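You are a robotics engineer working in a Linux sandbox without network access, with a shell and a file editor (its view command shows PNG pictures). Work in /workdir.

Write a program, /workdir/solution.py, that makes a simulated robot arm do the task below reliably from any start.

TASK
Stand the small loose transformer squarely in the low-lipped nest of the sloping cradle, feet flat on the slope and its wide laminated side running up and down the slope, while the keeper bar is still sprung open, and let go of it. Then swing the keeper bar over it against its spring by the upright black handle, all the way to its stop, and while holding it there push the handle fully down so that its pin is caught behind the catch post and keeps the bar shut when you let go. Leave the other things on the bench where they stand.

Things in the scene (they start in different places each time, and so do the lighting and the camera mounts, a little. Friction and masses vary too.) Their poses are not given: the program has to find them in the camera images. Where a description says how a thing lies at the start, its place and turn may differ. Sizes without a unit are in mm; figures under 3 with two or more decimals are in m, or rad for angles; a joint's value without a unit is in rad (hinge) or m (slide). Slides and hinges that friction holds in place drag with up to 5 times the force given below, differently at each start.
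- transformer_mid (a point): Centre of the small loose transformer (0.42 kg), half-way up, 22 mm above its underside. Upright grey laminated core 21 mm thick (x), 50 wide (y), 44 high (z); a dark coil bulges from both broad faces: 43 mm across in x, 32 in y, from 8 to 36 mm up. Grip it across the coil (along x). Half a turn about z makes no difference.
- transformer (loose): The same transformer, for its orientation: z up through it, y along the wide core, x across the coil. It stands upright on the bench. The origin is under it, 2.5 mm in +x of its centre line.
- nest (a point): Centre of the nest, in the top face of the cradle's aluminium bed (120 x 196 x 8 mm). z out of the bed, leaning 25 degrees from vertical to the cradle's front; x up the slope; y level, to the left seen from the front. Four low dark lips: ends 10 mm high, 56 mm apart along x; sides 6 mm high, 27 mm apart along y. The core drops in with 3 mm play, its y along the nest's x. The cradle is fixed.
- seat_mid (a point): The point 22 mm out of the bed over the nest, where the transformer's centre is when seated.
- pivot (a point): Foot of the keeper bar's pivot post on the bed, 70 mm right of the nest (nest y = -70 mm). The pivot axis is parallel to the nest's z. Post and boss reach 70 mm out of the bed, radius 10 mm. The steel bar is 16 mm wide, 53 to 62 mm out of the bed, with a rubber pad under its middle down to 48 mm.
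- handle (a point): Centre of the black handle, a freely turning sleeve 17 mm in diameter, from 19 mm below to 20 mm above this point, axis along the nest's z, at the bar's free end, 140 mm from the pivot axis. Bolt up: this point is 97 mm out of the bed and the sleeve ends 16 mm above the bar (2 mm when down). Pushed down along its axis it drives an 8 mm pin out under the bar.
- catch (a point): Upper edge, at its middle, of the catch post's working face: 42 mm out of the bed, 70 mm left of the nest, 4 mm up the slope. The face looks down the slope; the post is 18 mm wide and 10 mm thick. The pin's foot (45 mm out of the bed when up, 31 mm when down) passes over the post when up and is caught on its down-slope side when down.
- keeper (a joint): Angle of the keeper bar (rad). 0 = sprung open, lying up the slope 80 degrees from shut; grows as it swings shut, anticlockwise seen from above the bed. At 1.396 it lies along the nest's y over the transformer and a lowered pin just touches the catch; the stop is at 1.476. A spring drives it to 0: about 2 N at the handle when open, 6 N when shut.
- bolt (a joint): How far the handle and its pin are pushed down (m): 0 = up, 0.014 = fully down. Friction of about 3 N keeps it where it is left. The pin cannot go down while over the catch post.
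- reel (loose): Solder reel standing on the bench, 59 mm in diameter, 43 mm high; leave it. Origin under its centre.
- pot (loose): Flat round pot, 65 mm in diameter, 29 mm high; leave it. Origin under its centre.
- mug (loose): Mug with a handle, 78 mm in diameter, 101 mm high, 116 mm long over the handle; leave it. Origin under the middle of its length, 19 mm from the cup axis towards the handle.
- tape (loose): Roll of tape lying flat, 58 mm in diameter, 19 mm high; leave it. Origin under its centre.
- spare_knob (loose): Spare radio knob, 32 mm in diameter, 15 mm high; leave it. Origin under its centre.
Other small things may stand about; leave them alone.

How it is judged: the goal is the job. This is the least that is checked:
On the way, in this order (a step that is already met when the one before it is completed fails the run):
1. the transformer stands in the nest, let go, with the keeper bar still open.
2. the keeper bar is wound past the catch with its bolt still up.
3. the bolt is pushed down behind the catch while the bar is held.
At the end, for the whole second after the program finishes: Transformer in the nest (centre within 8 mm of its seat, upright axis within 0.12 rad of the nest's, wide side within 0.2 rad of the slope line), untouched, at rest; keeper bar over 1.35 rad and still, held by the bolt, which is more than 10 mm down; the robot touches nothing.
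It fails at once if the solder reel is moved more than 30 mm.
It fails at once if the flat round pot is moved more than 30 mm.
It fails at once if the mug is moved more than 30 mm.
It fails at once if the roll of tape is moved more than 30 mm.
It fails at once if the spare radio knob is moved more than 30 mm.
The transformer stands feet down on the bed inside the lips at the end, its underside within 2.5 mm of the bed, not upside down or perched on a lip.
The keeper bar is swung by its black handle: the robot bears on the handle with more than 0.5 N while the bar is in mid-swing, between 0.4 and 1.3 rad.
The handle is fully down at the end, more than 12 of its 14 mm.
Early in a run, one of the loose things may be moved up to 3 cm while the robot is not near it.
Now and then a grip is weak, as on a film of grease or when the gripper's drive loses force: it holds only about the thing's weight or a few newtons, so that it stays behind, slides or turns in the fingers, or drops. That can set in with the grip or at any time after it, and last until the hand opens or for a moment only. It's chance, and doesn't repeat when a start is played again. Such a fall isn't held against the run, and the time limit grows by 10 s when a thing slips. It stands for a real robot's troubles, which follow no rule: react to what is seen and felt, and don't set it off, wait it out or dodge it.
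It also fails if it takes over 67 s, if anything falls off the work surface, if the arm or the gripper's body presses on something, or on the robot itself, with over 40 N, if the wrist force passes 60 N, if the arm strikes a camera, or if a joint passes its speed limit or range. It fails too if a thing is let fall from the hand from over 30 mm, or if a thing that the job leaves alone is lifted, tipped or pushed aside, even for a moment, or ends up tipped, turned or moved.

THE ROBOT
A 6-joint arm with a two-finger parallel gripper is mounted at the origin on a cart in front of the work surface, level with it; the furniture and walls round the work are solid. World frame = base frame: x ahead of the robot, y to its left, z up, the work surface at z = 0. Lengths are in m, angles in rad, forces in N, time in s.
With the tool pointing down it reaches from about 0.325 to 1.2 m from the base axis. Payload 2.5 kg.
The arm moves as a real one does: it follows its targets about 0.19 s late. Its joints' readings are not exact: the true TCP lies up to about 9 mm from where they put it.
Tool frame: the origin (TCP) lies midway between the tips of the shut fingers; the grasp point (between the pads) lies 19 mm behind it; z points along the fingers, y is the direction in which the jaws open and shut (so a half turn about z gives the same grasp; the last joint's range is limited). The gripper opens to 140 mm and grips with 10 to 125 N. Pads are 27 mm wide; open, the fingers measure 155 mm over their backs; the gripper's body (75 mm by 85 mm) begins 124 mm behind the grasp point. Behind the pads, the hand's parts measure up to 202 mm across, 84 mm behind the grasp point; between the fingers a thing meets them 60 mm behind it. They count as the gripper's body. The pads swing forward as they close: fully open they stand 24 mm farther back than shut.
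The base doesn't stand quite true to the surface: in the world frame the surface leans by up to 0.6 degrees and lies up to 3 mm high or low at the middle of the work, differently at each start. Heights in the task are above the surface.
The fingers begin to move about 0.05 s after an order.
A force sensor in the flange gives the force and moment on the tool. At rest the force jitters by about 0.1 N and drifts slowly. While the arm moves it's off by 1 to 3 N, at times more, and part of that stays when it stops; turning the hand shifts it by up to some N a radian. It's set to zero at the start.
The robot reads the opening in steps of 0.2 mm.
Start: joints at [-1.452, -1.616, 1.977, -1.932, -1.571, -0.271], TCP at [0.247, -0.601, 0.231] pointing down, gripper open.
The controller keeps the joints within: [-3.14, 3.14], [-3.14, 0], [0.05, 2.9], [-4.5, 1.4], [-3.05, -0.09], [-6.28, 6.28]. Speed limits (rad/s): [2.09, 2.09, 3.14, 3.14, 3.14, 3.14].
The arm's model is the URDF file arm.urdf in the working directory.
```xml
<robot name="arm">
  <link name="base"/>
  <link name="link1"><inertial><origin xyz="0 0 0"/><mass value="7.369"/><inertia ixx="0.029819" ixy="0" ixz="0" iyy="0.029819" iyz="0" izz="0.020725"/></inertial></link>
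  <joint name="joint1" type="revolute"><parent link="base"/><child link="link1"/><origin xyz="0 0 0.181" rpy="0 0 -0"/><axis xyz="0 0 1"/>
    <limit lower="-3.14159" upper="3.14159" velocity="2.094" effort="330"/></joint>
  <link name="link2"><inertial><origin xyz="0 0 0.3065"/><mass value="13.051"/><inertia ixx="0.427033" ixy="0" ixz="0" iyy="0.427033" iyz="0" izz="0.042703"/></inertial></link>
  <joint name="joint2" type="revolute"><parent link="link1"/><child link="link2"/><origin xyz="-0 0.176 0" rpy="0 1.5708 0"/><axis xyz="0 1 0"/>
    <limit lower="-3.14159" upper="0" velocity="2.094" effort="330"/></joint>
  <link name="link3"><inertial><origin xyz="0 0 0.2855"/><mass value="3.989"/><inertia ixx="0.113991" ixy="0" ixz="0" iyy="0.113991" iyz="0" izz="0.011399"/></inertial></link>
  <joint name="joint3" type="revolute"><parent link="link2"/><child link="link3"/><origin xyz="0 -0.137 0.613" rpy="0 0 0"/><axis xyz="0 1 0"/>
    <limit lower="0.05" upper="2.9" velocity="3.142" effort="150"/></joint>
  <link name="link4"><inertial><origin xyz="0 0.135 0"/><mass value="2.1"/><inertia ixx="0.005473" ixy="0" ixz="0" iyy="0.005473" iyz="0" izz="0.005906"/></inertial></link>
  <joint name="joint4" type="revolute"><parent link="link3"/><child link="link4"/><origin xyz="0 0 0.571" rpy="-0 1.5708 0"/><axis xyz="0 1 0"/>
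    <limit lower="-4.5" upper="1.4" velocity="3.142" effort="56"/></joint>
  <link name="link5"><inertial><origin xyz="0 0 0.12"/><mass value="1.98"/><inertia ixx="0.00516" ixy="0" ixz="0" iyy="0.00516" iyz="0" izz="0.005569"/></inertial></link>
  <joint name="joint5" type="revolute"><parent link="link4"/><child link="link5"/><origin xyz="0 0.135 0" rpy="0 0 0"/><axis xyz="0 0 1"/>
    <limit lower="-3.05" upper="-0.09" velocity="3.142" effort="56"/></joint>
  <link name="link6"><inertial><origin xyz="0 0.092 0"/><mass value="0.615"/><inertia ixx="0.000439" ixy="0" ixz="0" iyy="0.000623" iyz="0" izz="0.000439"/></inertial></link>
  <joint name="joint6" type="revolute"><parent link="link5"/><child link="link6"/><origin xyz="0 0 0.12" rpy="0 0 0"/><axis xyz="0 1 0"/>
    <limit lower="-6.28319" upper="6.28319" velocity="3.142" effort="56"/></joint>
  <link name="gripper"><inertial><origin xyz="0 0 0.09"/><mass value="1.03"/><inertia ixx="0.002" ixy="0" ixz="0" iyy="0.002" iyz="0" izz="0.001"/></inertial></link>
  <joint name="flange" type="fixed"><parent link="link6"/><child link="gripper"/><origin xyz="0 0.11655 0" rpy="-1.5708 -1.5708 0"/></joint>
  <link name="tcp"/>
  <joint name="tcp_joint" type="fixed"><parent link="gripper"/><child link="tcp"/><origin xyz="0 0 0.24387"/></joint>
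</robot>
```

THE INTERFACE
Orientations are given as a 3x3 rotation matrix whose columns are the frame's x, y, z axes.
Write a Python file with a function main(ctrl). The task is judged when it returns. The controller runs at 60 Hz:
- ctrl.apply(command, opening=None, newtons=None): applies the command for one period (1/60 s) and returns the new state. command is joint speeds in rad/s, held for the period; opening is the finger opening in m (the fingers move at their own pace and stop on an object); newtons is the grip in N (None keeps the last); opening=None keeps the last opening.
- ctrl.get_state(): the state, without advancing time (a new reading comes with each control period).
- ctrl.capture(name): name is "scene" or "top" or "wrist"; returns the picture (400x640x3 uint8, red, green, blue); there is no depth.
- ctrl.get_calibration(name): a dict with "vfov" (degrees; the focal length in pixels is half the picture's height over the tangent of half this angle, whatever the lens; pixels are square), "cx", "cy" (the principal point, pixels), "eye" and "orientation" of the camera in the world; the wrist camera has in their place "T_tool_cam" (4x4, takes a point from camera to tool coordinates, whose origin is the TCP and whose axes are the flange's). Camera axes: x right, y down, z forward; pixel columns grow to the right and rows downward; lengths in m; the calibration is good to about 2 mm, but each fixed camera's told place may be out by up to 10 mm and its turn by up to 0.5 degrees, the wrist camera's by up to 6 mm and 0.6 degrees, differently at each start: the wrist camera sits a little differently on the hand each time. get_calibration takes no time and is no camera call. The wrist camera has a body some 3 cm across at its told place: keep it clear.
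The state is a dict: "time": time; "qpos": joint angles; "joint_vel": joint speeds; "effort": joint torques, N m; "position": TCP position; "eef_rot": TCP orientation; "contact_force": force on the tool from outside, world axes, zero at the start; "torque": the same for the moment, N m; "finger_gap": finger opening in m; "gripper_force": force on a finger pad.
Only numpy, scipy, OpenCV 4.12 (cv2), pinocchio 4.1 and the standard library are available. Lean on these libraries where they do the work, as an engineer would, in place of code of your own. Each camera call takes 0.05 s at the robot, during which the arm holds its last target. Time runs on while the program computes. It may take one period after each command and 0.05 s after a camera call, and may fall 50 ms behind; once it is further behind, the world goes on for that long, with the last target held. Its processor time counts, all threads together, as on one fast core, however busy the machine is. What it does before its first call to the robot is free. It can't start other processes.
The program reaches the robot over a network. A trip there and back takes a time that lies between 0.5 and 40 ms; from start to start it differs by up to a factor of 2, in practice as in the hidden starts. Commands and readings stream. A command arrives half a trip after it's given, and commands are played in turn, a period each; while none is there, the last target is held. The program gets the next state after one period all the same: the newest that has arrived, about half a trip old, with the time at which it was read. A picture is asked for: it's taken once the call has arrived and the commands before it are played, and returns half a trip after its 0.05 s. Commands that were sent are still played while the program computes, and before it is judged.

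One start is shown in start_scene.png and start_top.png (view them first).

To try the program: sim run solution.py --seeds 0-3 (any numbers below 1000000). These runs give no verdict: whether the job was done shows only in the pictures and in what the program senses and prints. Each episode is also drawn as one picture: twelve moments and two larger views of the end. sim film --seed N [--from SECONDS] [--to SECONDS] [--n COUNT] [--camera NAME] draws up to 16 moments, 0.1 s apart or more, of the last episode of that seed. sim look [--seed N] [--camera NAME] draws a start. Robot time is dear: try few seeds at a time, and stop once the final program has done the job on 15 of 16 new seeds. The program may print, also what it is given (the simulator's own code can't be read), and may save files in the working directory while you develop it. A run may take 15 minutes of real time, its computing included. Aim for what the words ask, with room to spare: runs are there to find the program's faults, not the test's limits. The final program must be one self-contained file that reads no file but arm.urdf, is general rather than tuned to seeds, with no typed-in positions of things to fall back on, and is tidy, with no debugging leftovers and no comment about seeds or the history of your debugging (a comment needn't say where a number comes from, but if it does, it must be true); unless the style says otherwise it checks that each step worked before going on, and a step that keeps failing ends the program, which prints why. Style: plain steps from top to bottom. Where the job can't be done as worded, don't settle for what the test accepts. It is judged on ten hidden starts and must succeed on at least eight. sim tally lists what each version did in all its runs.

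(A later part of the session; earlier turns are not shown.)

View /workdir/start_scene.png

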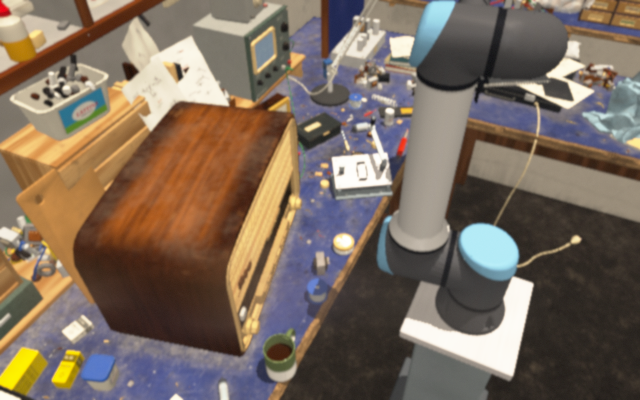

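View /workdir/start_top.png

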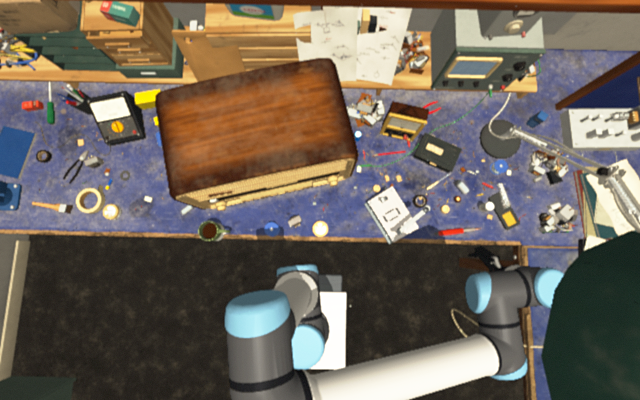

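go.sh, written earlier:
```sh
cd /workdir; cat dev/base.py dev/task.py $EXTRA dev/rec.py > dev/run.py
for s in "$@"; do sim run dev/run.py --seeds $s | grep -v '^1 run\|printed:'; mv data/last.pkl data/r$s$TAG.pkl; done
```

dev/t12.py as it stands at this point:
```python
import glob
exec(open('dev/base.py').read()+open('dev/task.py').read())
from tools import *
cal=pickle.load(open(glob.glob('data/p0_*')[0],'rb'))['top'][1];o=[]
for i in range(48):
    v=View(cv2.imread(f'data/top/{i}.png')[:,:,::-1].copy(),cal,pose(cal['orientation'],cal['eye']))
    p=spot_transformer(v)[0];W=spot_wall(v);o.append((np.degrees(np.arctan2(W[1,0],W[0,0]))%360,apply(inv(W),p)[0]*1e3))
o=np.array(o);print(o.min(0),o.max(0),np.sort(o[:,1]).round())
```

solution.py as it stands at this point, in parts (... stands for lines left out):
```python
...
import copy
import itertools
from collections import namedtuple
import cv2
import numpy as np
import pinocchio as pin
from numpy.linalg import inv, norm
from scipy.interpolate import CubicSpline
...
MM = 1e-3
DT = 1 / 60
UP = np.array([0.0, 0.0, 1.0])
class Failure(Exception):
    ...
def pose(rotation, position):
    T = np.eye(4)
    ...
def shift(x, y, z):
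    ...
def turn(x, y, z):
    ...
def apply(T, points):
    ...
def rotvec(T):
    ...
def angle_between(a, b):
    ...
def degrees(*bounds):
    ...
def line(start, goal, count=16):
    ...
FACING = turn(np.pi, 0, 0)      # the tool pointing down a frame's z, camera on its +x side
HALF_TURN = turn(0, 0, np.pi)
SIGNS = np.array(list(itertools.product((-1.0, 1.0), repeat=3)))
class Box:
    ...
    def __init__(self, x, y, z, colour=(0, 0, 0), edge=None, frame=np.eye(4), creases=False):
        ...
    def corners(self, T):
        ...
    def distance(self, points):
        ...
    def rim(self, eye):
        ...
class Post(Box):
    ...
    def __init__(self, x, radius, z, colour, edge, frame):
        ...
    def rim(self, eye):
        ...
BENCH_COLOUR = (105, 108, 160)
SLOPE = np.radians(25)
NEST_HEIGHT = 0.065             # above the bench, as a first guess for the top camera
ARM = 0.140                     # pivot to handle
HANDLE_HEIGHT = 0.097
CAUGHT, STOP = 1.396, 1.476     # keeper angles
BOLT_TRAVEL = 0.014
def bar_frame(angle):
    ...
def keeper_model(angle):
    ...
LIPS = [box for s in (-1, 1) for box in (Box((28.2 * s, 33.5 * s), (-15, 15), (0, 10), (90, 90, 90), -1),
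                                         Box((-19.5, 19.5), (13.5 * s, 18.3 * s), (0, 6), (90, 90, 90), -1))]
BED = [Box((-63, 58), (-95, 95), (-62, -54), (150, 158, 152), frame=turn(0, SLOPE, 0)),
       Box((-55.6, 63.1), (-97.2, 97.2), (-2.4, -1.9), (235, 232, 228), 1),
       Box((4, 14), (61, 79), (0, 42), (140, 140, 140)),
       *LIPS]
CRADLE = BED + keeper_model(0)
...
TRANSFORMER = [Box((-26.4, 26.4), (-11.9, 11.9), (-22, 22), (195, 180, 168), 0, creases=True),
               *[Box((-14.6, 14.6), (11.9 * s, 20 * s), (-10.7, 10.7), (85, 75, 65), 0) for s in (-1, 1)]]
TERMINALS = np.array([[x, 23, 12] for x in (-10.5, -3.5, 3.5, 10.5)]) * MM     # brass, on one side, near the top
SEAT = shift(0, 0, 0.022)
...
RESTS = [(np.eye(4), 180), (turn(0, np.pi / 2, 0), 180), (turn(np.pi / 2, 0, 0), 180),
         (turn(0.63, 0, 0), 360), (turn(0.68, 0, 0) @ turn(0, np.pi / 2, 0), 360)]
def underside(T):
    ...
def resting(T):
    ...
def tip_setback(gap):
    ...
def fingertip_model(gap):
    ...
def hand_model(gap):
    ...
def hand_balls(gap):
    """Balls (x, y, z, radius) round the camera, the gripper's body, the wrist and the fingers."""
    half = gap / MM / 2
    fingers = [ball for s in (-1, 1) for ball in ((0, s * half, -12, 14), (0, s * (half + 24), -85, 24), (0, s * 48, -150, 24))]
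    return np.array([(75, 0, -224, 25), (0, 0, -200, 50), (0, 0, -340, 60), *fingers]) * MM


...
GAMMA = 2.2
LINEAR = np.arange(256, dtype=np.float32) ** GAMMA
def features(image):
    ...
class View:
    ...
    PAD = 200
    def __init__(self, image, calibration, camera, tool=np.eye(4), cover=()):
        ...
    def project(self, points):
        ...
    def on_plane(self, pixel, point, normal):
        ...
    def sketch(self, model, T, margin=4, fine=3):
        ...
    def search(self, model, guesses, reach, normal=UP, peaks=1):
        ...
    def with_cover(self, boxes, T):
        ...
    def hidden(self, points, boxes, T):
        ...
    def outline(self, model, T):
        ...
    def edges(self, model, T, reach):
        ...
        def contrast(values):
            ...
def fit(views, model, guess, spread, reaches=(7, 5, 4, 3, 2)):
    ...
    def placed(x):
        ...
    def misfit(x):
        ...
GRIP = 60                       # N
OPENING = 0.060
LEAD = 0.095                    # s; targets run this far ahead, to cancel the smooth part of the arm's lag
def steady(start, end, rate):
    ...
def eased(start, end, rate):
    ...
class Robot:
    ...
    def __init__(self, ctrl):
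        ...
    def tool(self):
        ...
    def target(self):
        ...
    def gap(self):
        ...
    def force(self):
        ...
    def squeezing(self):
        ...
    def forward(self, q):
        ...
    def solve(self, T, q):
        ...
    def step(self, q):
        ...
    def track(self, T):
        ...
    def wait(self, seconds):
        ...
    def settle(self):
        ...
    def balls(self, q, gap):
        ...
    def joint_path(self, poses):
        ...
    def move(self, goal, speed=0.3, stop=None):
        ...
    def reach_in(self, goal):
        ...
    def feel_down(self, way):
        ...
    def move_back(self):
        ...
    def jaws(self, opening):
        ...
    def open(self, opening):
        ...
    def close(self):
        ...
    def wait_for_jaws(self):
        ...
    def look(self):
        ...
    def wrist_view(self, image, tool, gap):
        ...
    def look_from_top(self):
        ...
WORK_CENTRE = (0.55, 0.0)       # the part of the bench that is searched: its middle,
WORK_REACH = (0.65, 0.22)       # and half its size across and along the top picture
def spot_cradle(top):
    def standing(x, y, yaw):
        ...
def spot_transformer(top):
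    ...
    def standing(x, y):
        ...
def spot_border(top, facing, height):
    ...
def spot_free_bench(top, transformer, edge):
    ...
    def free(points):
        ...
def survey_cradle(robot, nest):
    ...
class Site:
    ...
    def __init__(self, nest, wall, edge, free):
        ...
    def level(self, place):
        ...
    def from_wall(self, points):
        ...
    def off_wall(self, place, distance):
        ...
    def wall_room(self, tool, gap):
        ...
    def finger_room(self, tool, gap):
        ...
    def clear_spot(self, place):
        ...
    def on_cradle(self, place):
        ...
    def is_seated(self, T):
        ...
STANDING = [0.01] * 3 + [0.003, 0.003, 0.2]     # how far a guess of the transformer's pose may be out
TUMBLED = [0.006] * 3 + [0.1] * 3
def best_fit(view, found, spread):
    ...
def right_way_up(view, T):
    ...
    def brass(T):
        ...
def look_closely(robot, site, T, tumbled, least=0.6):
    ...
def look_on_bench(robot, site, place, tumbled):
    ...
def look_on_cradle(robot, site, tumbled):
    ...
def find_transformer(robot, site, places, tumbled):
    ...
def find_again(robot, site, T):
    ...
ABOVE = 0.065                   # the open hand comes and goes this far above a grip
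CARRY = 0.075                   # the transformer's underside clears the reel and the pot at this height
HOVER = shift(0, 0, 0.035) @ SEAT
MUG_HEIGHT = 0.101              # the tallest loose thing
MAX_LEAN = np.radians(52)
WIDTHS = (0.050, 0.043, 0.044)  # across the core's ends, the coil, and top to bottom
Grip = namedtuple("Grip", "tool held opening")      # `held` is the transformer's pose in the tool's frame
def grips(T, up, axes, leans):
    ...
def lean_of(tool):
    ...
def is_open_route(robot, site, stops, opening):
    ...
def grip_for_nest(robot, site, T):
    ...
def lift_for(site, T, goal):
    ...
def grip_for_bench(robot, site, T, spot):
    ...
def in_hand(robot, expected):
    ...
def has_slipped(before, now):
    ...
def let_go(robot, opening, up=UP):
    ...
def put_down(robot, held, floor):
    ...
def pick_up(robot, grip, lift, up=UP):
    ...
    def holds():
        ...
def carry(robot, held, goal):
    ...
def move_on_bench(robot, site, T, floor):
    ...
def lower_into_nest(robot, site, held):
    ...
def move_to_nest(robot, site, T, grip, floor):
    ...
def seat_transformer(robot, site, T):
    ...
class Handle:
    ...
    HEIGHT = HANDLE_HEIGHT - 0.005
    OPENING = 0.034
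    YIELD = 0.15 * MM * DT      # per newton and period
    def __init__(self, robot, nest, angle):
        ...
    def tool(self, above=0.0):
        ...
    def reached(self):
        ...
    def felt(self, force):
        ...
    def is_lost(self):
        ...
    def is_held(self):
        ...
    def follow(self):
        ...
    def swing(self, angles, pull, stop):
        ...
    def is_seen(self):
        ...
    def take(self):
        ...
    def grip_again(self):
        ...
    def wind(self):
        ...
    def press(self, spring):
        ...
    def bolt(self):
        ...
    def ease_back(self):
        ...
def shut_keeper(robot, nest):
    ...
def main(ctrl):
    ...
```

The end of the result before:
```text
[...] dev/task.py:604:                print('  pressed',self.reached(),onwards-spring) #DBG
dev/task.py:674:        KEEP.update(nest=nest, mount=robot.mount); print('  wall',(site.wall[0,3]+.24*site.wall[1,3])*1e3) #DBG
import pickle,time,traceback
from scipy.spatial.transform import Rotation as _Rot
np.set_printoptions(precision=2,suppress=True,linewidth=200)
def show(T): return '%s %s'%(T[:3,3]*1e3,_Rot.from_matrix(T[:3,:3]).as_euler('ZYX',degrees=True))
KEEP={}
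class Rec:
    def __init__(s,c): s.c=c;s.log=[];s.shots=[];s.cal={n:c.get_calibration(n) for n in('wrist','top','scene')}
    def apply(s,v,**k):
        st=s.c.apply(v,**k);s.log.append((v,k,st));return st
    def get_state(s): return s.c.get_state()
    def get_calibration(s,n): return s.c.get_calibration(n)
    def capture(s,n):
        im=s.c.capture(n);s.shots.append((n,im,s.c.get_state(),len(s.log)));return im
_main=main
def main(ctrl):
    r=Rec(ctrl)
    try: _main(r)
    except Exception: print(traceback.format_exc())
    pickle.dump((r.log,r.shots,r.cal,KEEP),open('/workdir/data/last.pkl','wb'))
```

```bash
cd /workdir && cat dev/tl.py | head -40; python - <<'E'
import pickle,numpy as np
np.set_printoptions(precision=2,suppress=True,linewidth=200)
log,shots,cal,K=pickle.load(open('data/r102.pkl','rb'))
n=K['nest']
for v,k,st in log[::4]:
    if 12.8<st['time']<17.4:
        print('%.2f'%st['time'],(np.linalg.inv(n)@np.r_[st['position'],1])[:3]*1e3, np.array(st['contact_force'])@n[:3,:3], '%.1f'%st['gripper_force'])
E
```

```text
import sys;sys.path.insert(0,'dev')
from tools import *
log,sh,cal,K=pickle.load(open(f'data/r{sys.argv[1]}.pkl','rb'))
t=np.array([s['time'] for _,_,s in log]);F=np.array([s['contact_force'] for _,_,s in log]);P=np.array([s['position'] for _,_,s in log]);g=np.array([s['finger_gap'] for _,_,s in log]);gf=np.array([s['gripper_force'] for _,_,s in log])
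im=np.full((800,1800,3),255,np.uint8);X=(t/t[-1]*1780+10)
def pl(y,y0,k,c): cv2.polylines(im,[np.c_[X,y0-y*k].astype(np.int32)],False,c)
for s in range(0,int(t[-1])+1,2): x=int(s/t[-1]*1780+10);cv2.line(im,(x,0),(x,800),(225,225,225));cv2.putText(im,str(s),(x,795),0,.4,0)
for f in range(-40,41,10): cv2.line(im,(0,220-f*5),(1800,220-f*5),(225,225,225))
for i,c in enumerate([(0,0,255),(0,160,0),(255,0,0)]): pl(F[:,i],220,5,c)
pl(P[:,2],780,1200,(255,0,0));pl(g,780,2000,(0,160,0));pl(gf,780,1,(0,0,255));pl(np.array([np.abs(v).max() for v,_,_ in log]),480,40,(0,0,0))
cv2.imwrite('data/m.png',im)
12.86 [-0.19  0.03 45.  ] [-2.22 -0.31 -3.32] 59.3
13.01 [-0.05 -0.02 44.92] [-2.53 -0.26 -3.58] 59.3
13.16 [ 0.   -0.01 44.92] [-2.47 -0.03 -3.43] 59.3
13.22 [ 0.06 -0.02 44.93] [-2.63 -0.15 -3.45] 59.3
13.29 [ 0.15  0.09 43.92] [-2.06  0.23 -1.35] 59.3
13.36 [ 0.47  0.35 40.19] [-2.33 -0.11 -1.94] 59.3
13.43 [ 0.56  0.61 34.01] [-1.02  0.65 -4.19] 59.3
13.49 [ 0.38  0.78 28.17] [-1.73  0.05 -4.86] 59.3
13.56 [ 0.18  0.85 25.08] [-2.75 -0.45 -3.95] 59.3
13.62 [ 0.26  0.91 24.19] [-2.8   0.03 -3.71] 59.3
13.69 [ 0.29  0.96 23.89] [-2.46 -0.18 -3.18] 59.3
13.76 [ 0.4   0.98 23.86] [-2.85 -0.06 -3.61] 59.3
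13.82 [ 0.4   0.99 23.82] [-2.63 -0.48 -3.41] 59.3
13.89 [ 0.43  0.97 23.82] [-2.92 -0.04 -3.2 ] 59.3
13.96 [ 0.41  0.99 23.8 ] [-2.75 -0.48 -2.97] 59.3
14.03 [ 0.43  0.99 23.73] [-2.66 -0.01 -3.08] 59.3
14.09 [ 0.47  1.01 23.55] [-2.67 -0.01 -3.27] 59.3
14.16 [ 0.43  1.01 23.31] [-2.46 -0.36 -3.46] 59.3
14.22 [ 0.41  1.   23.03] [-2.67 -0.38 -3.3 ] 59.3
14.29 [ 0.42  1.   22.75] [-2.82  0.12 -3.05] 59.3
14.36 [ 0.45  1.   22.47] [-2.55 -0.44 -3.49] 59.3
14.43 [ 0.43  1.   22.17] [-2.46 -0.23 -3.59] 59.3
14.49 [ 0.46  1.01 21.9 ] [-2.26  0.01 -3.27] 59.3
14.56 [ 0.4   1.   21.59] [-2.8   0.32 -3.41] 59.3
14.62 [ 0.42  1.02 21.29] [-2.11  0.27 -3.24] 59.3
14.69 [ 0.44  0.98 20.99] [-2.5   0.73 -3.43] 59.3
14.76 [ 0.42  0.99 20.68] [-2.01  0.01 -3.03] 59.3
14.82 [ 0.41  0.98 20.39] [-1.85  0.29 -3.11] 59.3
14.89 [ 0.4   0.99 20.09] [-1.68  0.02 -3.49] 59.3
14.96 [ 0.46  0.99 19.82] [-1.7  -0.13 -3.8 ] 59.3
15.03 [ 0.47  0.99 19.53] [-2.15  0.14 -3.44] 59.3
15.09 [ 0.42  1.03 19.21] [-2.07  0.27 -3.67] 59.3
15.16 [ 0.47  1.02 18.93] [-2.09  0.22 -3.78] 59.3
15.22 [ 0.42  0.98 18.6 ] [-2.14  0.09 -3.6 ] 59.3
15.29 [ 0.42  1.01 18.31] [-2.08 -0.12 -3.52] 59.3
15.36 [ 0.4   0.99 18.  ] [-1.83 -0.24 -3.33] 59.3
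15.43 [ 0.43  1.   17.74] [-1.97  0.09 -3.36] 59.3
15.49 [ 0.45  1.01 17.43] [-1.77 -0.07 -3.89] 59.3
15.56 [ 0.4   0.99 17.1 ] [-1.44 -0.24 -3.47] 59.3
15.62 [ 0.45  1.04 16.84] [-1.96  0.64 -3.69] 59.3
15.69 [ 0.43  0.99 16.53] [-2.02  0.04 -3.09] 59.3
15.76 [ 0.42  1.02 16.21] [-2.14  0.   -3.41] 59.3
15.82 [ 0.44  1.01 15.94] [-1.66  0.34 -3.75] 59.3
15.89 [ 0.44  1.02 15.63] [-1.45  1.02 -3.  ] 59.3
15.96 [ 0.42  0.99 15.32] [-1.77  0.36 -3.03] 59.3
16.02 [ 0.43  1.03 15.05] [-1.93  0.63 -3.16] 59.3
16.09 [ 0.42  1.   14.73] [-1.71  0.62 -3.21] 59.3
16.16 [ 0.45  1.01 14.45] [-2.03  0.31 -3.04] 59.3
16.23 [ 0.44  1.01 14.15] [-2.04  0.48 -2.97] 59.3
16.29 [ 0.46  1.   13.86] [-2.54  0.38 -2.99] 59.3
16.36 [ 0.43  1.   13.54] [-2.15  0.09 -2.69] 59.3
16.43 [ 0.42  1.02 13.26] [-2.09  0.2  -3.17] 59.3
16.49 [ 0.42  0.99 12.94] [-2.   -0.2  -2.78] 59.3
16.56 [ 0.45  1.   12.67] [-2.64  0.17 -2.99] 59.3
16.62 [ 0.44  1.   12.36] [-1.9   0.13 -3.5 ] 59.3
16.69 [ 0.4   1.   12.04] [-1.73  0.36 -3.21] 59.3
16.76 [ 0.43  0.99 11.76] [-2.11  0.27 -3.55] 59.3
16.82 [ 0.52  1.01 11.5 ] [-2.58 -0.66  2.6 ] 59.9
16.89 [ 0.64  1.   11.34] [-9.9  -4.35 25.4 ] 62.1
16.96 [ 0.61  1.02 11.32] [-10.41  -4.66  27.66] 62.4
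17.02 [ 0.49  1.05 11.38] [-5.21 -2.65 12.61] 60.9
17.18 [ 0.43  1.04 11.47] [-2.15 -0.55  4.38] 60.1
17.24 [ 0.32  0.97 11.4 ] [-0.6   0.31 -0.25] 0.0
17.31 [ 0.52  1.03 11.5 ] [0.14 0.32 0.31] 0.0
17.38 [ 0.55  1.01 11.5 ] [ 0.24  0.33 -0.23] 0.0
```

```bash
cd /workdir && python - <<'E'
p='dev/base.py'
s=open(p).read()
s=s.replace("""    fingers = [ball for s in (-1, 1) for ball in ((0, s * half, -12, 14), (0, s * (half + 24), -85, 24), (0, s * 48, -150, 24))]
""","""    fingers = [(0, s * y, z, radius) for s in (-1, 1)
               for y, z, radius in ((half, -12, 14), (half + 24, -85, 24), (48, -150, 24))]
""")
open(p,'w').write(s)
E
cat dev/base.py dev/task.py | grep -v '#DBG' > solution.py && awk 'length>120' solution.py; python -m pyflakes solution.py 2>&1 | head; sim run solution.py --seeds 104-107
```

```text
        if (on_cradle or site.finger_room(grip.tool, grip.opening) > 0) and is_open_route(robot, site, stops, grip.opening):
seed 104: ran (35.44 s, 0.86 s of it while the program computed)
  peaks (forces smoothed over 0.04 s; joint_speed as a share of its limit): {'wrist_N': 32.97, 'joint_speed': 0.7}
  printed:
    the transformer is seated, seen (0.3, -0.4) mm off centre and tilted 1.3 degrees
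    the bar is at its stop, felt at 1.488 rad
    the bolt is at its end, felt after 14.9 mm
    the catch holds the pin, felt at 1.394 rad
    done after 34.1 s
seed 105: ran (34.63 s, 0.85 s of it while the program computed)
  peaks (forces smoothed over 0.04 s; joint_speed as a share of its limit): {'wrist_N': 33.26, 'joint_speed': 0.7}
  printed:
    the transformer is seated, seen (-0.3, 0.1) mm off centre and tilted 2.3 degrees
    the bar is at its stop, felt at 1.485 rad
    the bolt is at its end, felt after 14.9 mm
    the catch holds the pin, felt at 1.391 rad
    done after 33.3 s
seed 106: ran (7.72 s, 0.99 s of it while the program computed)
  peaks (forces smoothed over 0.04 s; joint_speed as a share of its limit): {'wrist_N': 1.79, 'joint_speed': 0.43}
  printed:
    stopped after 6.3 s: the transformer is not to be seen
seed 107: ran (34.97 s, 0.62 s of it while the program computed)
  peaks (forces smoothed over 0.04 s; joint_speed as a share of its limit): {'wrist_N': 31.01, 'joint_speed': 0.71}
  printed:
    the transformer is seated, seen (0.1, 0.7) mm off centre and tilted 2.0 degrees
    the bar is at its stop, felt at 1.488 rad
    the bolt is at its end, felt after 14.8 mm
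    the catch holds the pin, felt at 1.394 rad
    done after 33.6 s
seed 104 drawn, picture: /workdir/pics/film_33_104.png
seed 105 drawn, picture: /workdir/pics/film_33_105.png
seed 106 drawn, picture: /workdir/pics/film_33_106.png
seed 107 drawn, picture: /workdir/pics/film_33_107.png
4 run
```

View /workdir/pics/film_33_106.png

```bash
cd /workdir && bash dev/go.sh 106; cat dev/tools.py; python - <<'E'
import pickle,numpy as np,cv2
log,shots,cal,K=pickle.load(open('data/r106.pkl','rb'))
ims=[s[1][...,::-1] for s in shots]
print([(s[0],round(s[2]['time'],1)) for s in shots])
while len(ims)%2: ims.append(ims[0]*0)
cv2.imwrite('data/m.png',np.vstack([np.hstack(ims[i:i+2]) for i in range(0,len(ims),2)]))
E
```

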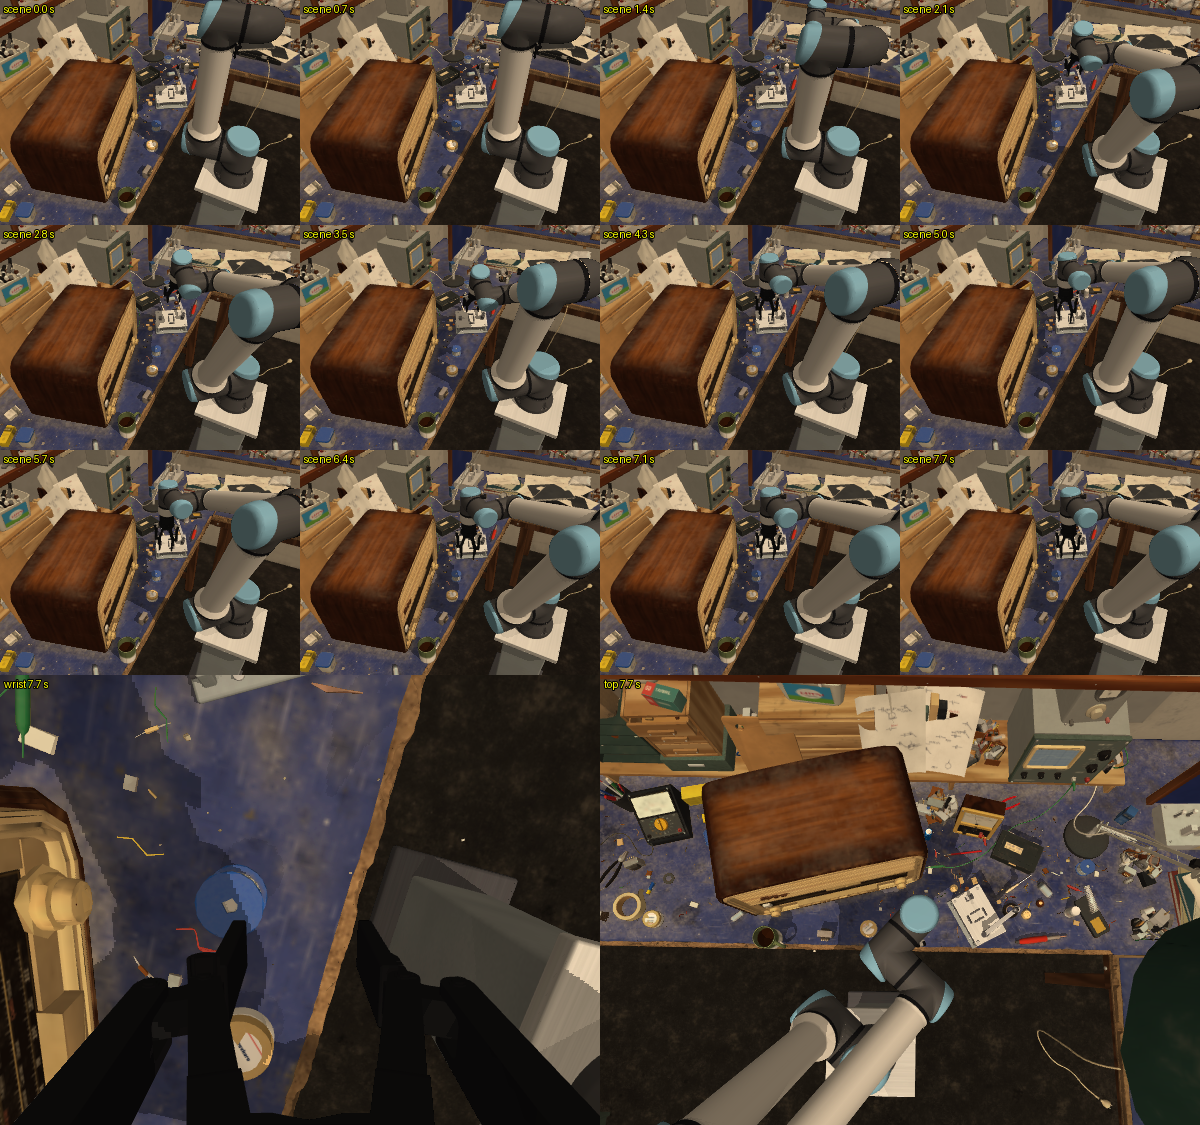

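```text
seed 106: ran (7.56 s, 0.84 s of it while the program computed)
  peaks (forces smoothed over 0.04 s; joint_speed as a share of its limit): {'wrist_N': 1.78, 'joint_speed': 0.43}
      fingers [-0.42 -0.97 -3.22] 0.6203
      nest [ 482.01 -374.46   62.07] [-62.2  -24.66   0.8 ] 0.8712
      wall 562.6165
      far 4.7 [0.24, 0.2, 0.19, 0.18] [ 473.85 -228.57   14.19] [96.97  0.   -0.  ] 0.2042
      far 5.0 [0.25, 0.2, 0.19, 0.19] [ 473.29 -233.07   29.13] [95.59 -0.   -0.  ] 0.2553
      far 6.2 [0.26, 0.22, 0.21, 0.2] [422.49 -91.82  28.97] [-67.32   0.01  -0.02] 0.2716
    stopped after 6.2 s: the transformer is not to be seen
seed 106 drawn, picture: /workdir/pics/film_34_106.png
import cv2,numpy as np,pickle
from scipy.spatial.transform import Rotation as Rot
np.set_printoptions(precision=2,suppress=True,linewidth=200)
def show(T): return '%s %s'%(T[:3,3]*1e3,Rot.from_matrix(T[:3,:3]).as_euler('ZYX',degrees=True))
def draw(v,model,T,z=4,pad=14):
    P,nr,q,w=v.edges(model,T,2);px=v.project(P@T[:3,:3].T+T[:3,3])
    lo=np.maximum(px.min(0)-pad,0).astype(int);hi=(px.max(0)+pad).astype(int)
    im=cv2.resize(np.ascontiguousarray(v.image[lo[1]:hi[1],lo[0]:hi[0],::-1]),None,fx=z,fy=z,interpolation=cv2.INTER_CUBIC)
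    for a,b,c in zip(px,q,w):
        cv2.circle(im,tuple(((a-lo+.5)*z-.5).round().astype(int)),1,(0,255,0) if c>0 and np.linalg.norm(a-b)<1 else (0,0,255),-1)
    return im
def sheet(ims,width=1800,name='data/m.png'):
    out=np.zeros((9000,width,3),np.uint8);x=y=h=0
    for i in ims:
        i=i[:,:width]
        if x+i.shape[1]>width:x=0;y+=h;h=0
        out[y:y+i.shape[0],x:x+i.shape[1]]=i;x+=i.shape[1];h=max(h,i.shape[0])
    cv2.imwrite(name,out[:y+h])
[('top', 0.1), ('wrist', 2.3), ('wrist', 3.5), ('wrist', 4.6), ('wrist', 5.0), ('wrist', 6.2)]
```

```bash
cd /workdir && ls data/top | head -3; ls dev; cat > dev/t20.py <<'E'
import sys;sys.path.insert(0,'dev');sys.path.insert(0,'.')
from tools import *
from solution import *
log,shots,cal,K=pickle.load(open('data/r106.pkl','rb'))
im=shots[0][1];c=cal['top']
top=View(im,c,pose(c['orientation'],c['eye']))
def standing(x, y):
    return [shift(x, y, 0) @ SEAT @ turn(0, 0, yaw) for yaw in degrees(0, 180, 15)]
places=[]
for s,T in top.search(TRANSFORMER, standing(*WORK_CENTRE), WORK_REACH, peaks=4):
    if all(norm(T[:2, 3] - place) > 0.04 for place in places):
        places.append(T[:2, 3]);print(round(s,2),T[:2,3],top.project(T[:3,3]), top.search(TRANSFORMER, standing(*T[:2,3]), 0.012)[0][0])
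cv2.imwrite('data/m.png',cv2.resize(im[160:310,100:440,::-1],None,fx=5,fy=5,interpolation=cv2.INTER_CUBIC))
E
python dev/t20.py
```

View /workdir/data/m.png

```text
0.png
1.png
10.png
ba.py
ba2.py
ba3.py
base.py
fing.py
go.sh
greasy.py
l1.py
l2.py
lay.py
mont.py
p3.py
plot.py
probe0.py
probe1.py
probe2.py
radio.py
rec.py
run.py
sfm.py
t10.py
t11.py
t12.py
t13.py
t14.py
t2.py
t3.py
t4.py
t5.py
t6.py
t7.py
t8.py
t9.py
t_top.py
task.py
tl.py
tools.py
tri.py
vis.py
0.57 [ 0.47 -0.25] [359.95 217.14] 0.5880857110023499
0.57 [ 0.59 -0.65] [455.95 191.14] 0.322147011756897
0.55 [ 0.56 -0.25] [359.95 196.14] 0.5051299333572388
0.54 [ 0.42 -0.16] [339.95 229.14] 0.5578968524932861
0.54 [ 0.73 -0.26] [361.95 157.14] 0.5250500440597534
0.53 [0.47 0.51] [176.95 215.14] 0.35378700494766235
0.52 [0.39 0.18] [254.95 236.14] 0.5677568912506104
0.49 [ 0.49 -0.58] [438.95 215.14] 0.3717510998249054
0.47 [ 0.56 -0.19] [346.95 196.14] 0.5079163312911987
0.45 [ 0.48 -0.07] [317.95 214.14] 0.46162477135658264
0.42 [ 0.43 -0.47] [412.95 229.14] 0.4568397104740143
0.42 [ 0.65 -0.31] [374.95 175.14] 0.380074679851532
0.42 [0.43 0.01] [297.95 226.14] 0.4389072060585022
0.42 [ 0.61 -0.39] [392.95 185.14] 0.3383822441101074
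0.41 [ 0.61 -0.32] [375.95 185.14] 0.4364139139652252
```

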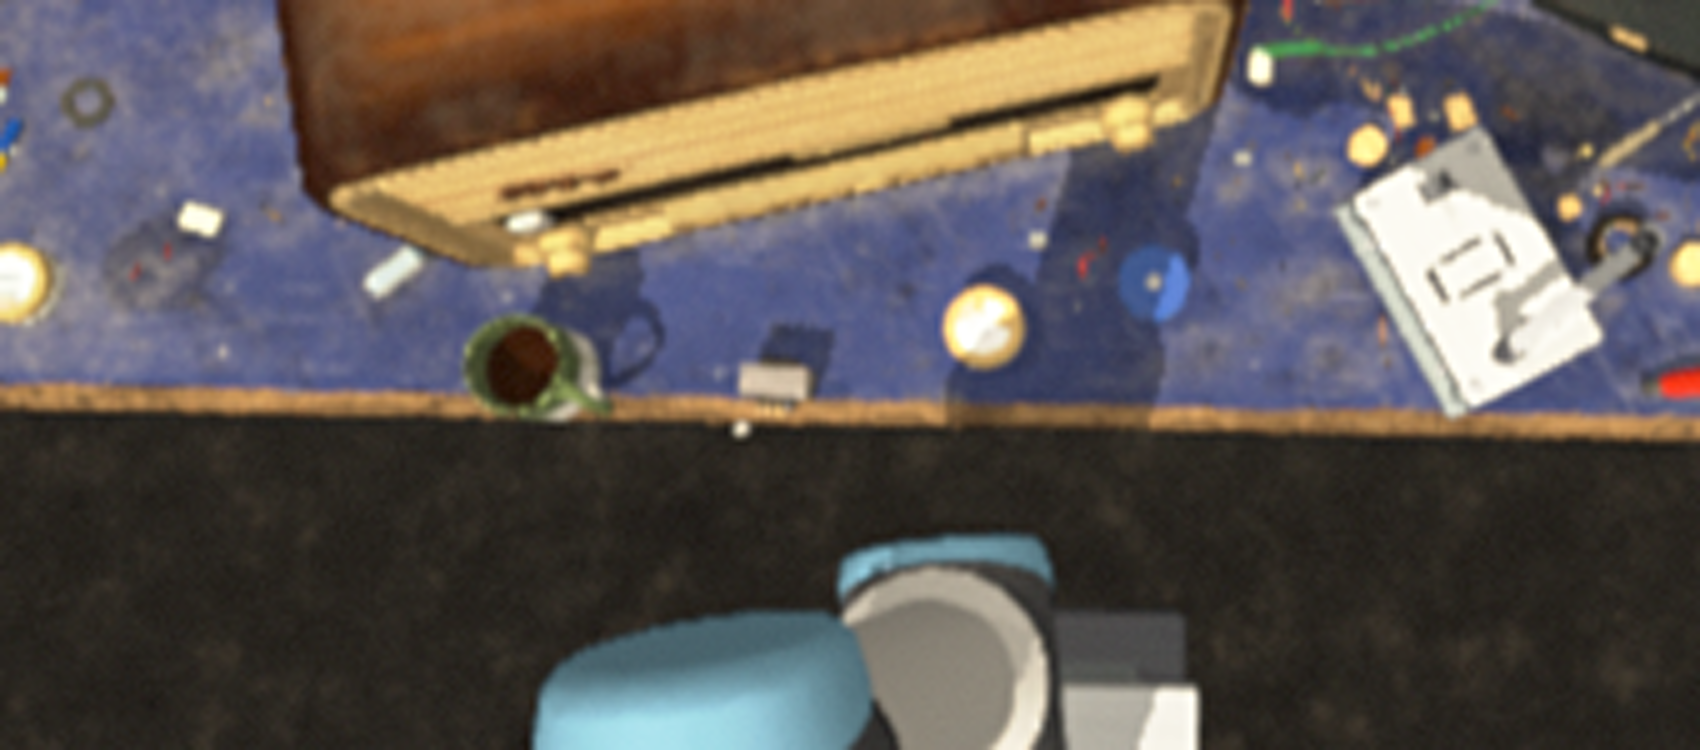

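```bash
cd /workdir && grep -l "data/top" dev/*.py; cat dev/t12.py | head -40; time sim look --seed 200 --camera top; python -c "
import cv2;print(cv2.imread('data/top/0.png').shape)"
```

```text
dev/t10.py
dev/t12.py
dev/t14.py
dev/t2.py
dev/t_top.py
import glob
exec(open('dev/base.py').read()+open('dev/task.py').read())
from tools import *
cal=pickle.load(open(glob.glob('data/p0_*')[0],'rb'))['top'][1];o=[]
for i in range(48):
    v=View(cv2.imread(f'data/top/{i}.png')[:,:,::-1].copy(),cal,pose(cal['orientation'],cal['eye']))
    p=spot_transformer(v)[0];W=spot_wall(v);o.append((np.degrees(np.arctan2(W[1,0],W[0,0]))%360,apply(inv(W),p)[0]*1e3))
o=np.array(o);print(o.min(0),o.max(0),np.sort(o[:,1]).round())
picture: /workdir/pics/look_54.png
(400, 640, 3)

real	0m3.002s
user	0m0.032s
sys	0m0.008s
```

```bash
cd /workdir && for s in $(seq 48 159); do if [ $s -ge 100 ]; then seed=$((s+400)); else seed=$s; fi; p=$(sim look --seed $seed --camera top | sed 's/picture: //'); mv $p data/top/$s.png; done; p=$(sim look --seed 106 --camera top | sed 's/picture: //'); mv $p data/top/160.png; ls data/top | wc -l
cat > dev/t21.py <<'E'
import glob,sys
exec(open('dev/base.py').read()+open('dev/task.py').read())
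sys.path.insert(0,'dev')
from tools import *
cal=pickle.load(open(glob.glob('data/p0_*')[0],'rb'))['top'][1];o=[]
for i in range(161):
    v=View(cv2.imread(f'data/top/{i}.png')[:,:,::-1].copy(),cal,pose(cal['orientation'],cal['eye']))
    ims=[]
    p=spot_transformer(v)[0]
    x,y=v.project(p).round().astype(int)
    im=cv2.resize(v.image[y-15:y+15,x-15:x+15,::-1].copy(),None,fx=3.3,fy=3.3,interpolation=cv2.INTER_CUBIC)
    cv2.putText(im,str(i),(2,12),0,.4,(0,255,255));o.append(im)
sheet(o)
E
python dev/t21.py
```

View /workdir/data/m.png

```text
161
```

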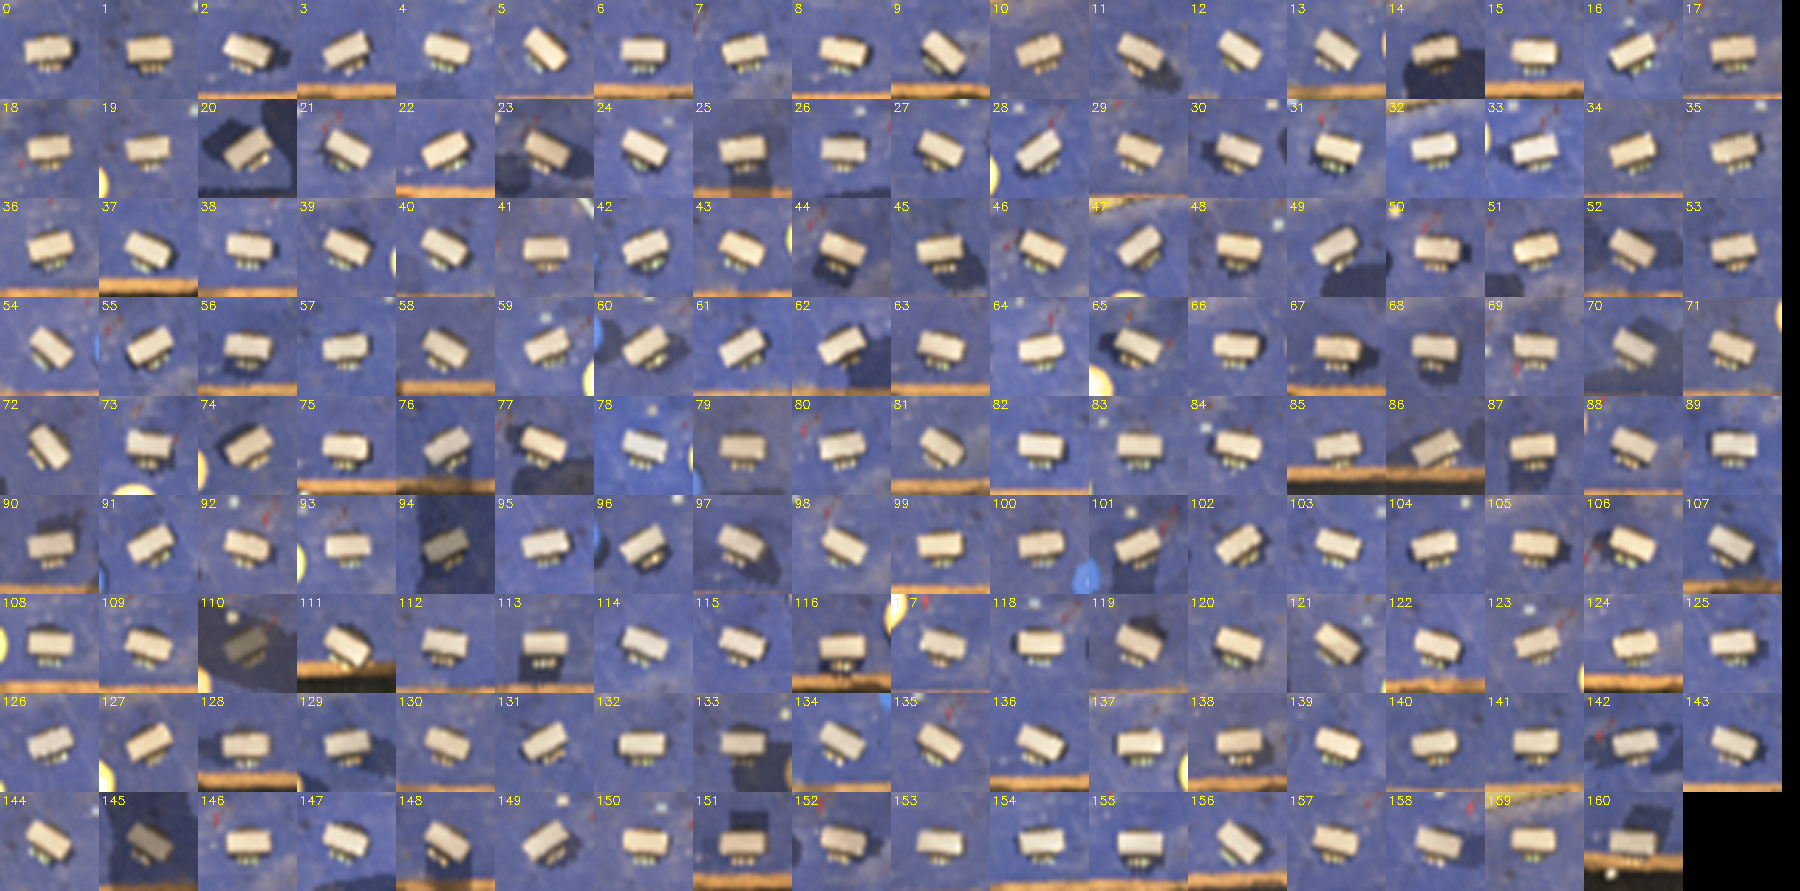

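```bash
cd /workdir && cat > dev/t22.py <<'E'
import glob,sys
exec(open('dev/base.py').read()+open('dev/task.py').read())
sys.path.insert(0,'dev')
from tools import *
cal=pickle.load(open(glob.glob('data/p0_*')[0],'rb'))['top'][1]
rng=np.random.default_rng(0)
views=[]
for i in range(161):
    im=cv2.imread(f'data/top/{i}.png')[:,:,::-1].copy()
    v=View(im,cal,pose(cal['orientation'],cal['eye']));views.append((i,v,spot_transformer(v)[0]))
log,shots,c,K=pickle.load(open('data/r106.pkl','rb'));c=c['top']
views.append(('r106',View(shots[0][1],c,pose(c['orientation'],c['eye'])),np.array([.39,.18,.022])))
def standing(x, y):
    return [shift(x, y, 0) @ SEAT @ turn(0, 0, yaw) for yaw in degrees(0, 180, 15)]
R=[]
for i,top,truth in views:
    f=cv2.blur(features(top.image),(3,3))
    places=[]
    for s,T in top.search(TRANSFORMER, standing(*WORK_CENTRE), WORK_REACH, peaks=4):
        if all(norm(T[:2, 3] - place) > 0.04 for place in places): places.append(T[:2, 3])
    rows=[]
    for k,p in enumerate(places[:12]):
        s,T=top.search(TRANSFORMER, standing(*p), 0.012)[0]
        x,y=top.project(T[:3,3]+.022*UP).round().astype(int)
        rows.append((norm(T[:2,3]-truth[:2])<.02,k,s,f[y,x,0],f[y,x,1],T[0,3],T[1,3]))
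    R.append((i,np.array(rows)))
pickle.dump(R,open('data/t22.pkl','wb'))
E
python dev/t22.py; python - <<'E'
import pickle,numpy as np
np.set_printoptions(precision=2,suppress=True,linewidth=200)
R=pickle.load(open('/workdir/data/t22.pkl','rb'))
T=np.array([r[r[:,0]>0][0] for i,r in R]);F=np.vstack([r[r[:,0]==0] for i,r in R])
print('true rank',np.sort(T[:,1])[-8:],'score',np.sort(T[:,2])[:8],'white',np.sort(T[:,3])[:8],'blue',np.sort(T[:,4])[:8])
print('xy range',T[:,5:].min(0),T[:,5:].max(0))
F=F[np.argsort(-F[:,2])];print(F[:15]);print(F[F[:,3]>.15][:15])
for name,fn in dict(plain=lambda r:r[:,2],c=lambda r:r[:,2]*np.clip(r[:,3]/.2,0,1),d=lambda r:r[:,2]*np.clip((r[:,3]+r[:,4])/.4,0,1)).items():
    m=sorted((round(fn(r[r[:,0]>0]).max()-fn(r[r[:,0]==0]).max(),2),str(i)) for i,r in R);print(name,m[:8])
E
```

```text
true rank [0. 0. 0. 0. 1. 1. 3. 6.] score [0.57 0.6  0.6  0.61 0.64 0.66 0.67 0.69] white [0.17 0.31 0.32 0.32 0.32 0.32 0.32 0.33] blue [0.16 0.16 0.16 0.19 0.2  0.22 0.22 0.23]
xy range [ 0.39 -0.14] [0.54 0.24]
[[ 0.    1.    0.65  0.14  0.24  0.49 -0.25]
 [ 0.    1.    0.65  0.16  0.23  0.47 -0.21]
 [ 0.    2.    0.64  0.11  0.15  0.42 -0.14]
 [ 0.    1.    0.64  0.07  0.17  0.49 -0.21]
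 [ 0.    3.    0.63  0.08  0.13  0.42 -0.14]
 [ 0.    1.    0.63  0.07  0.16  0.44 -0.14]
 [ 0.    2.    0.63  0.06  0.14  0.44 -0.13]
 [ 0.    1.    0.62  0.13  0.21  0.51 -0.23]
 [ 0.    1.    0.62  0.13  0.18  0.49 -0.21]
 [ 0.    1.    0.62  0.12  0.17  0.48 -0.23]
 [ 0.    1.    0.62  0.12  0.18  0.5  -0.24]
 [ 0.    2.    0.61  0.08  0.14  0.45 -0.15]
 [ 0.    2.    0.61  0.05  0.14  0.43 -0.14]
 [ 0.    1.    0.61  0.15  0.22  0.51 -0.24]
 [ 0.    1.    0.61  0.14  0.22  0.49 -0.23]]
[[ 0.    1.    0.65  0.16  0.23  0.47 -0.21]
 [ 0.    2.    0.6   0.15  0.09  0.43 -0.15]
 [ 0.    2.    0.6   0.23  0.12  0.51 -0.22]
 [ 0.    3.    0.58  0.3   0.16  0.49 -0.46]
 [ 0.    3.    0.58  0.15  0.22  0.44 -0.64]
 [ 0.    4.    0.57  0.16  0.27  0.42 -0.66]
 [ 0.    2.    0.57  0.38  0.2   0.45 -0.49]
 [ 0.    3.    0.55  0.15  0.29  0.59 -0.23]
 [ 0.    3.    0.55  0.15  0.25  0.58 -0.18]
 [ 0.    3.    0.54  0.32  0.12  0.44 -0.37]
 [ 0.    6.    0.54  0.41  0.16  0.42 -0.04]
 [ 0.    6.    0.54  0.16  0.29  0.45 -0.66]
 [ 0.    4.    0.54  0.17  0.22  0.57 -0.23]
 [ 0.    2.    0.53  0.19  0.19  0.43 -0.64]
 [ 0.    5.    0.53  0.3   0.18  0.46 -0.48]]
plain [(np.float64(-0.02), 'r106'), (np.float64(0.0), '160'), (np.float64(0.02), '111'), (np.float64(0.09), '86'), (np.float64(0.11), '110'), (np.float64(0.11), '156'), (np.float64(0.11), '20'), (np.float64(0.11), '50')]
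c [(np.float64(0.04), '110'), (np.float64(0.11), '77'), (np.float64(0.11), 'r106'), (np.float64(0.14), '111'), (np.float64(0.15), '160'), (np.float64(0.16), '85'), (np.float64(0.17), '20'), (np.float64(0.19), '11')]
d [(np.float64(0.02), '110'), (np.float64(0.05), 'r106'), (np.float64(0.08), '160'), (np.float64(0.11), '85'), (np.float64(0.13), '20'), (np.float64(0.14), '111'), (np.float64(0.14), '156'), (np.float64(0.16), '125')]
```

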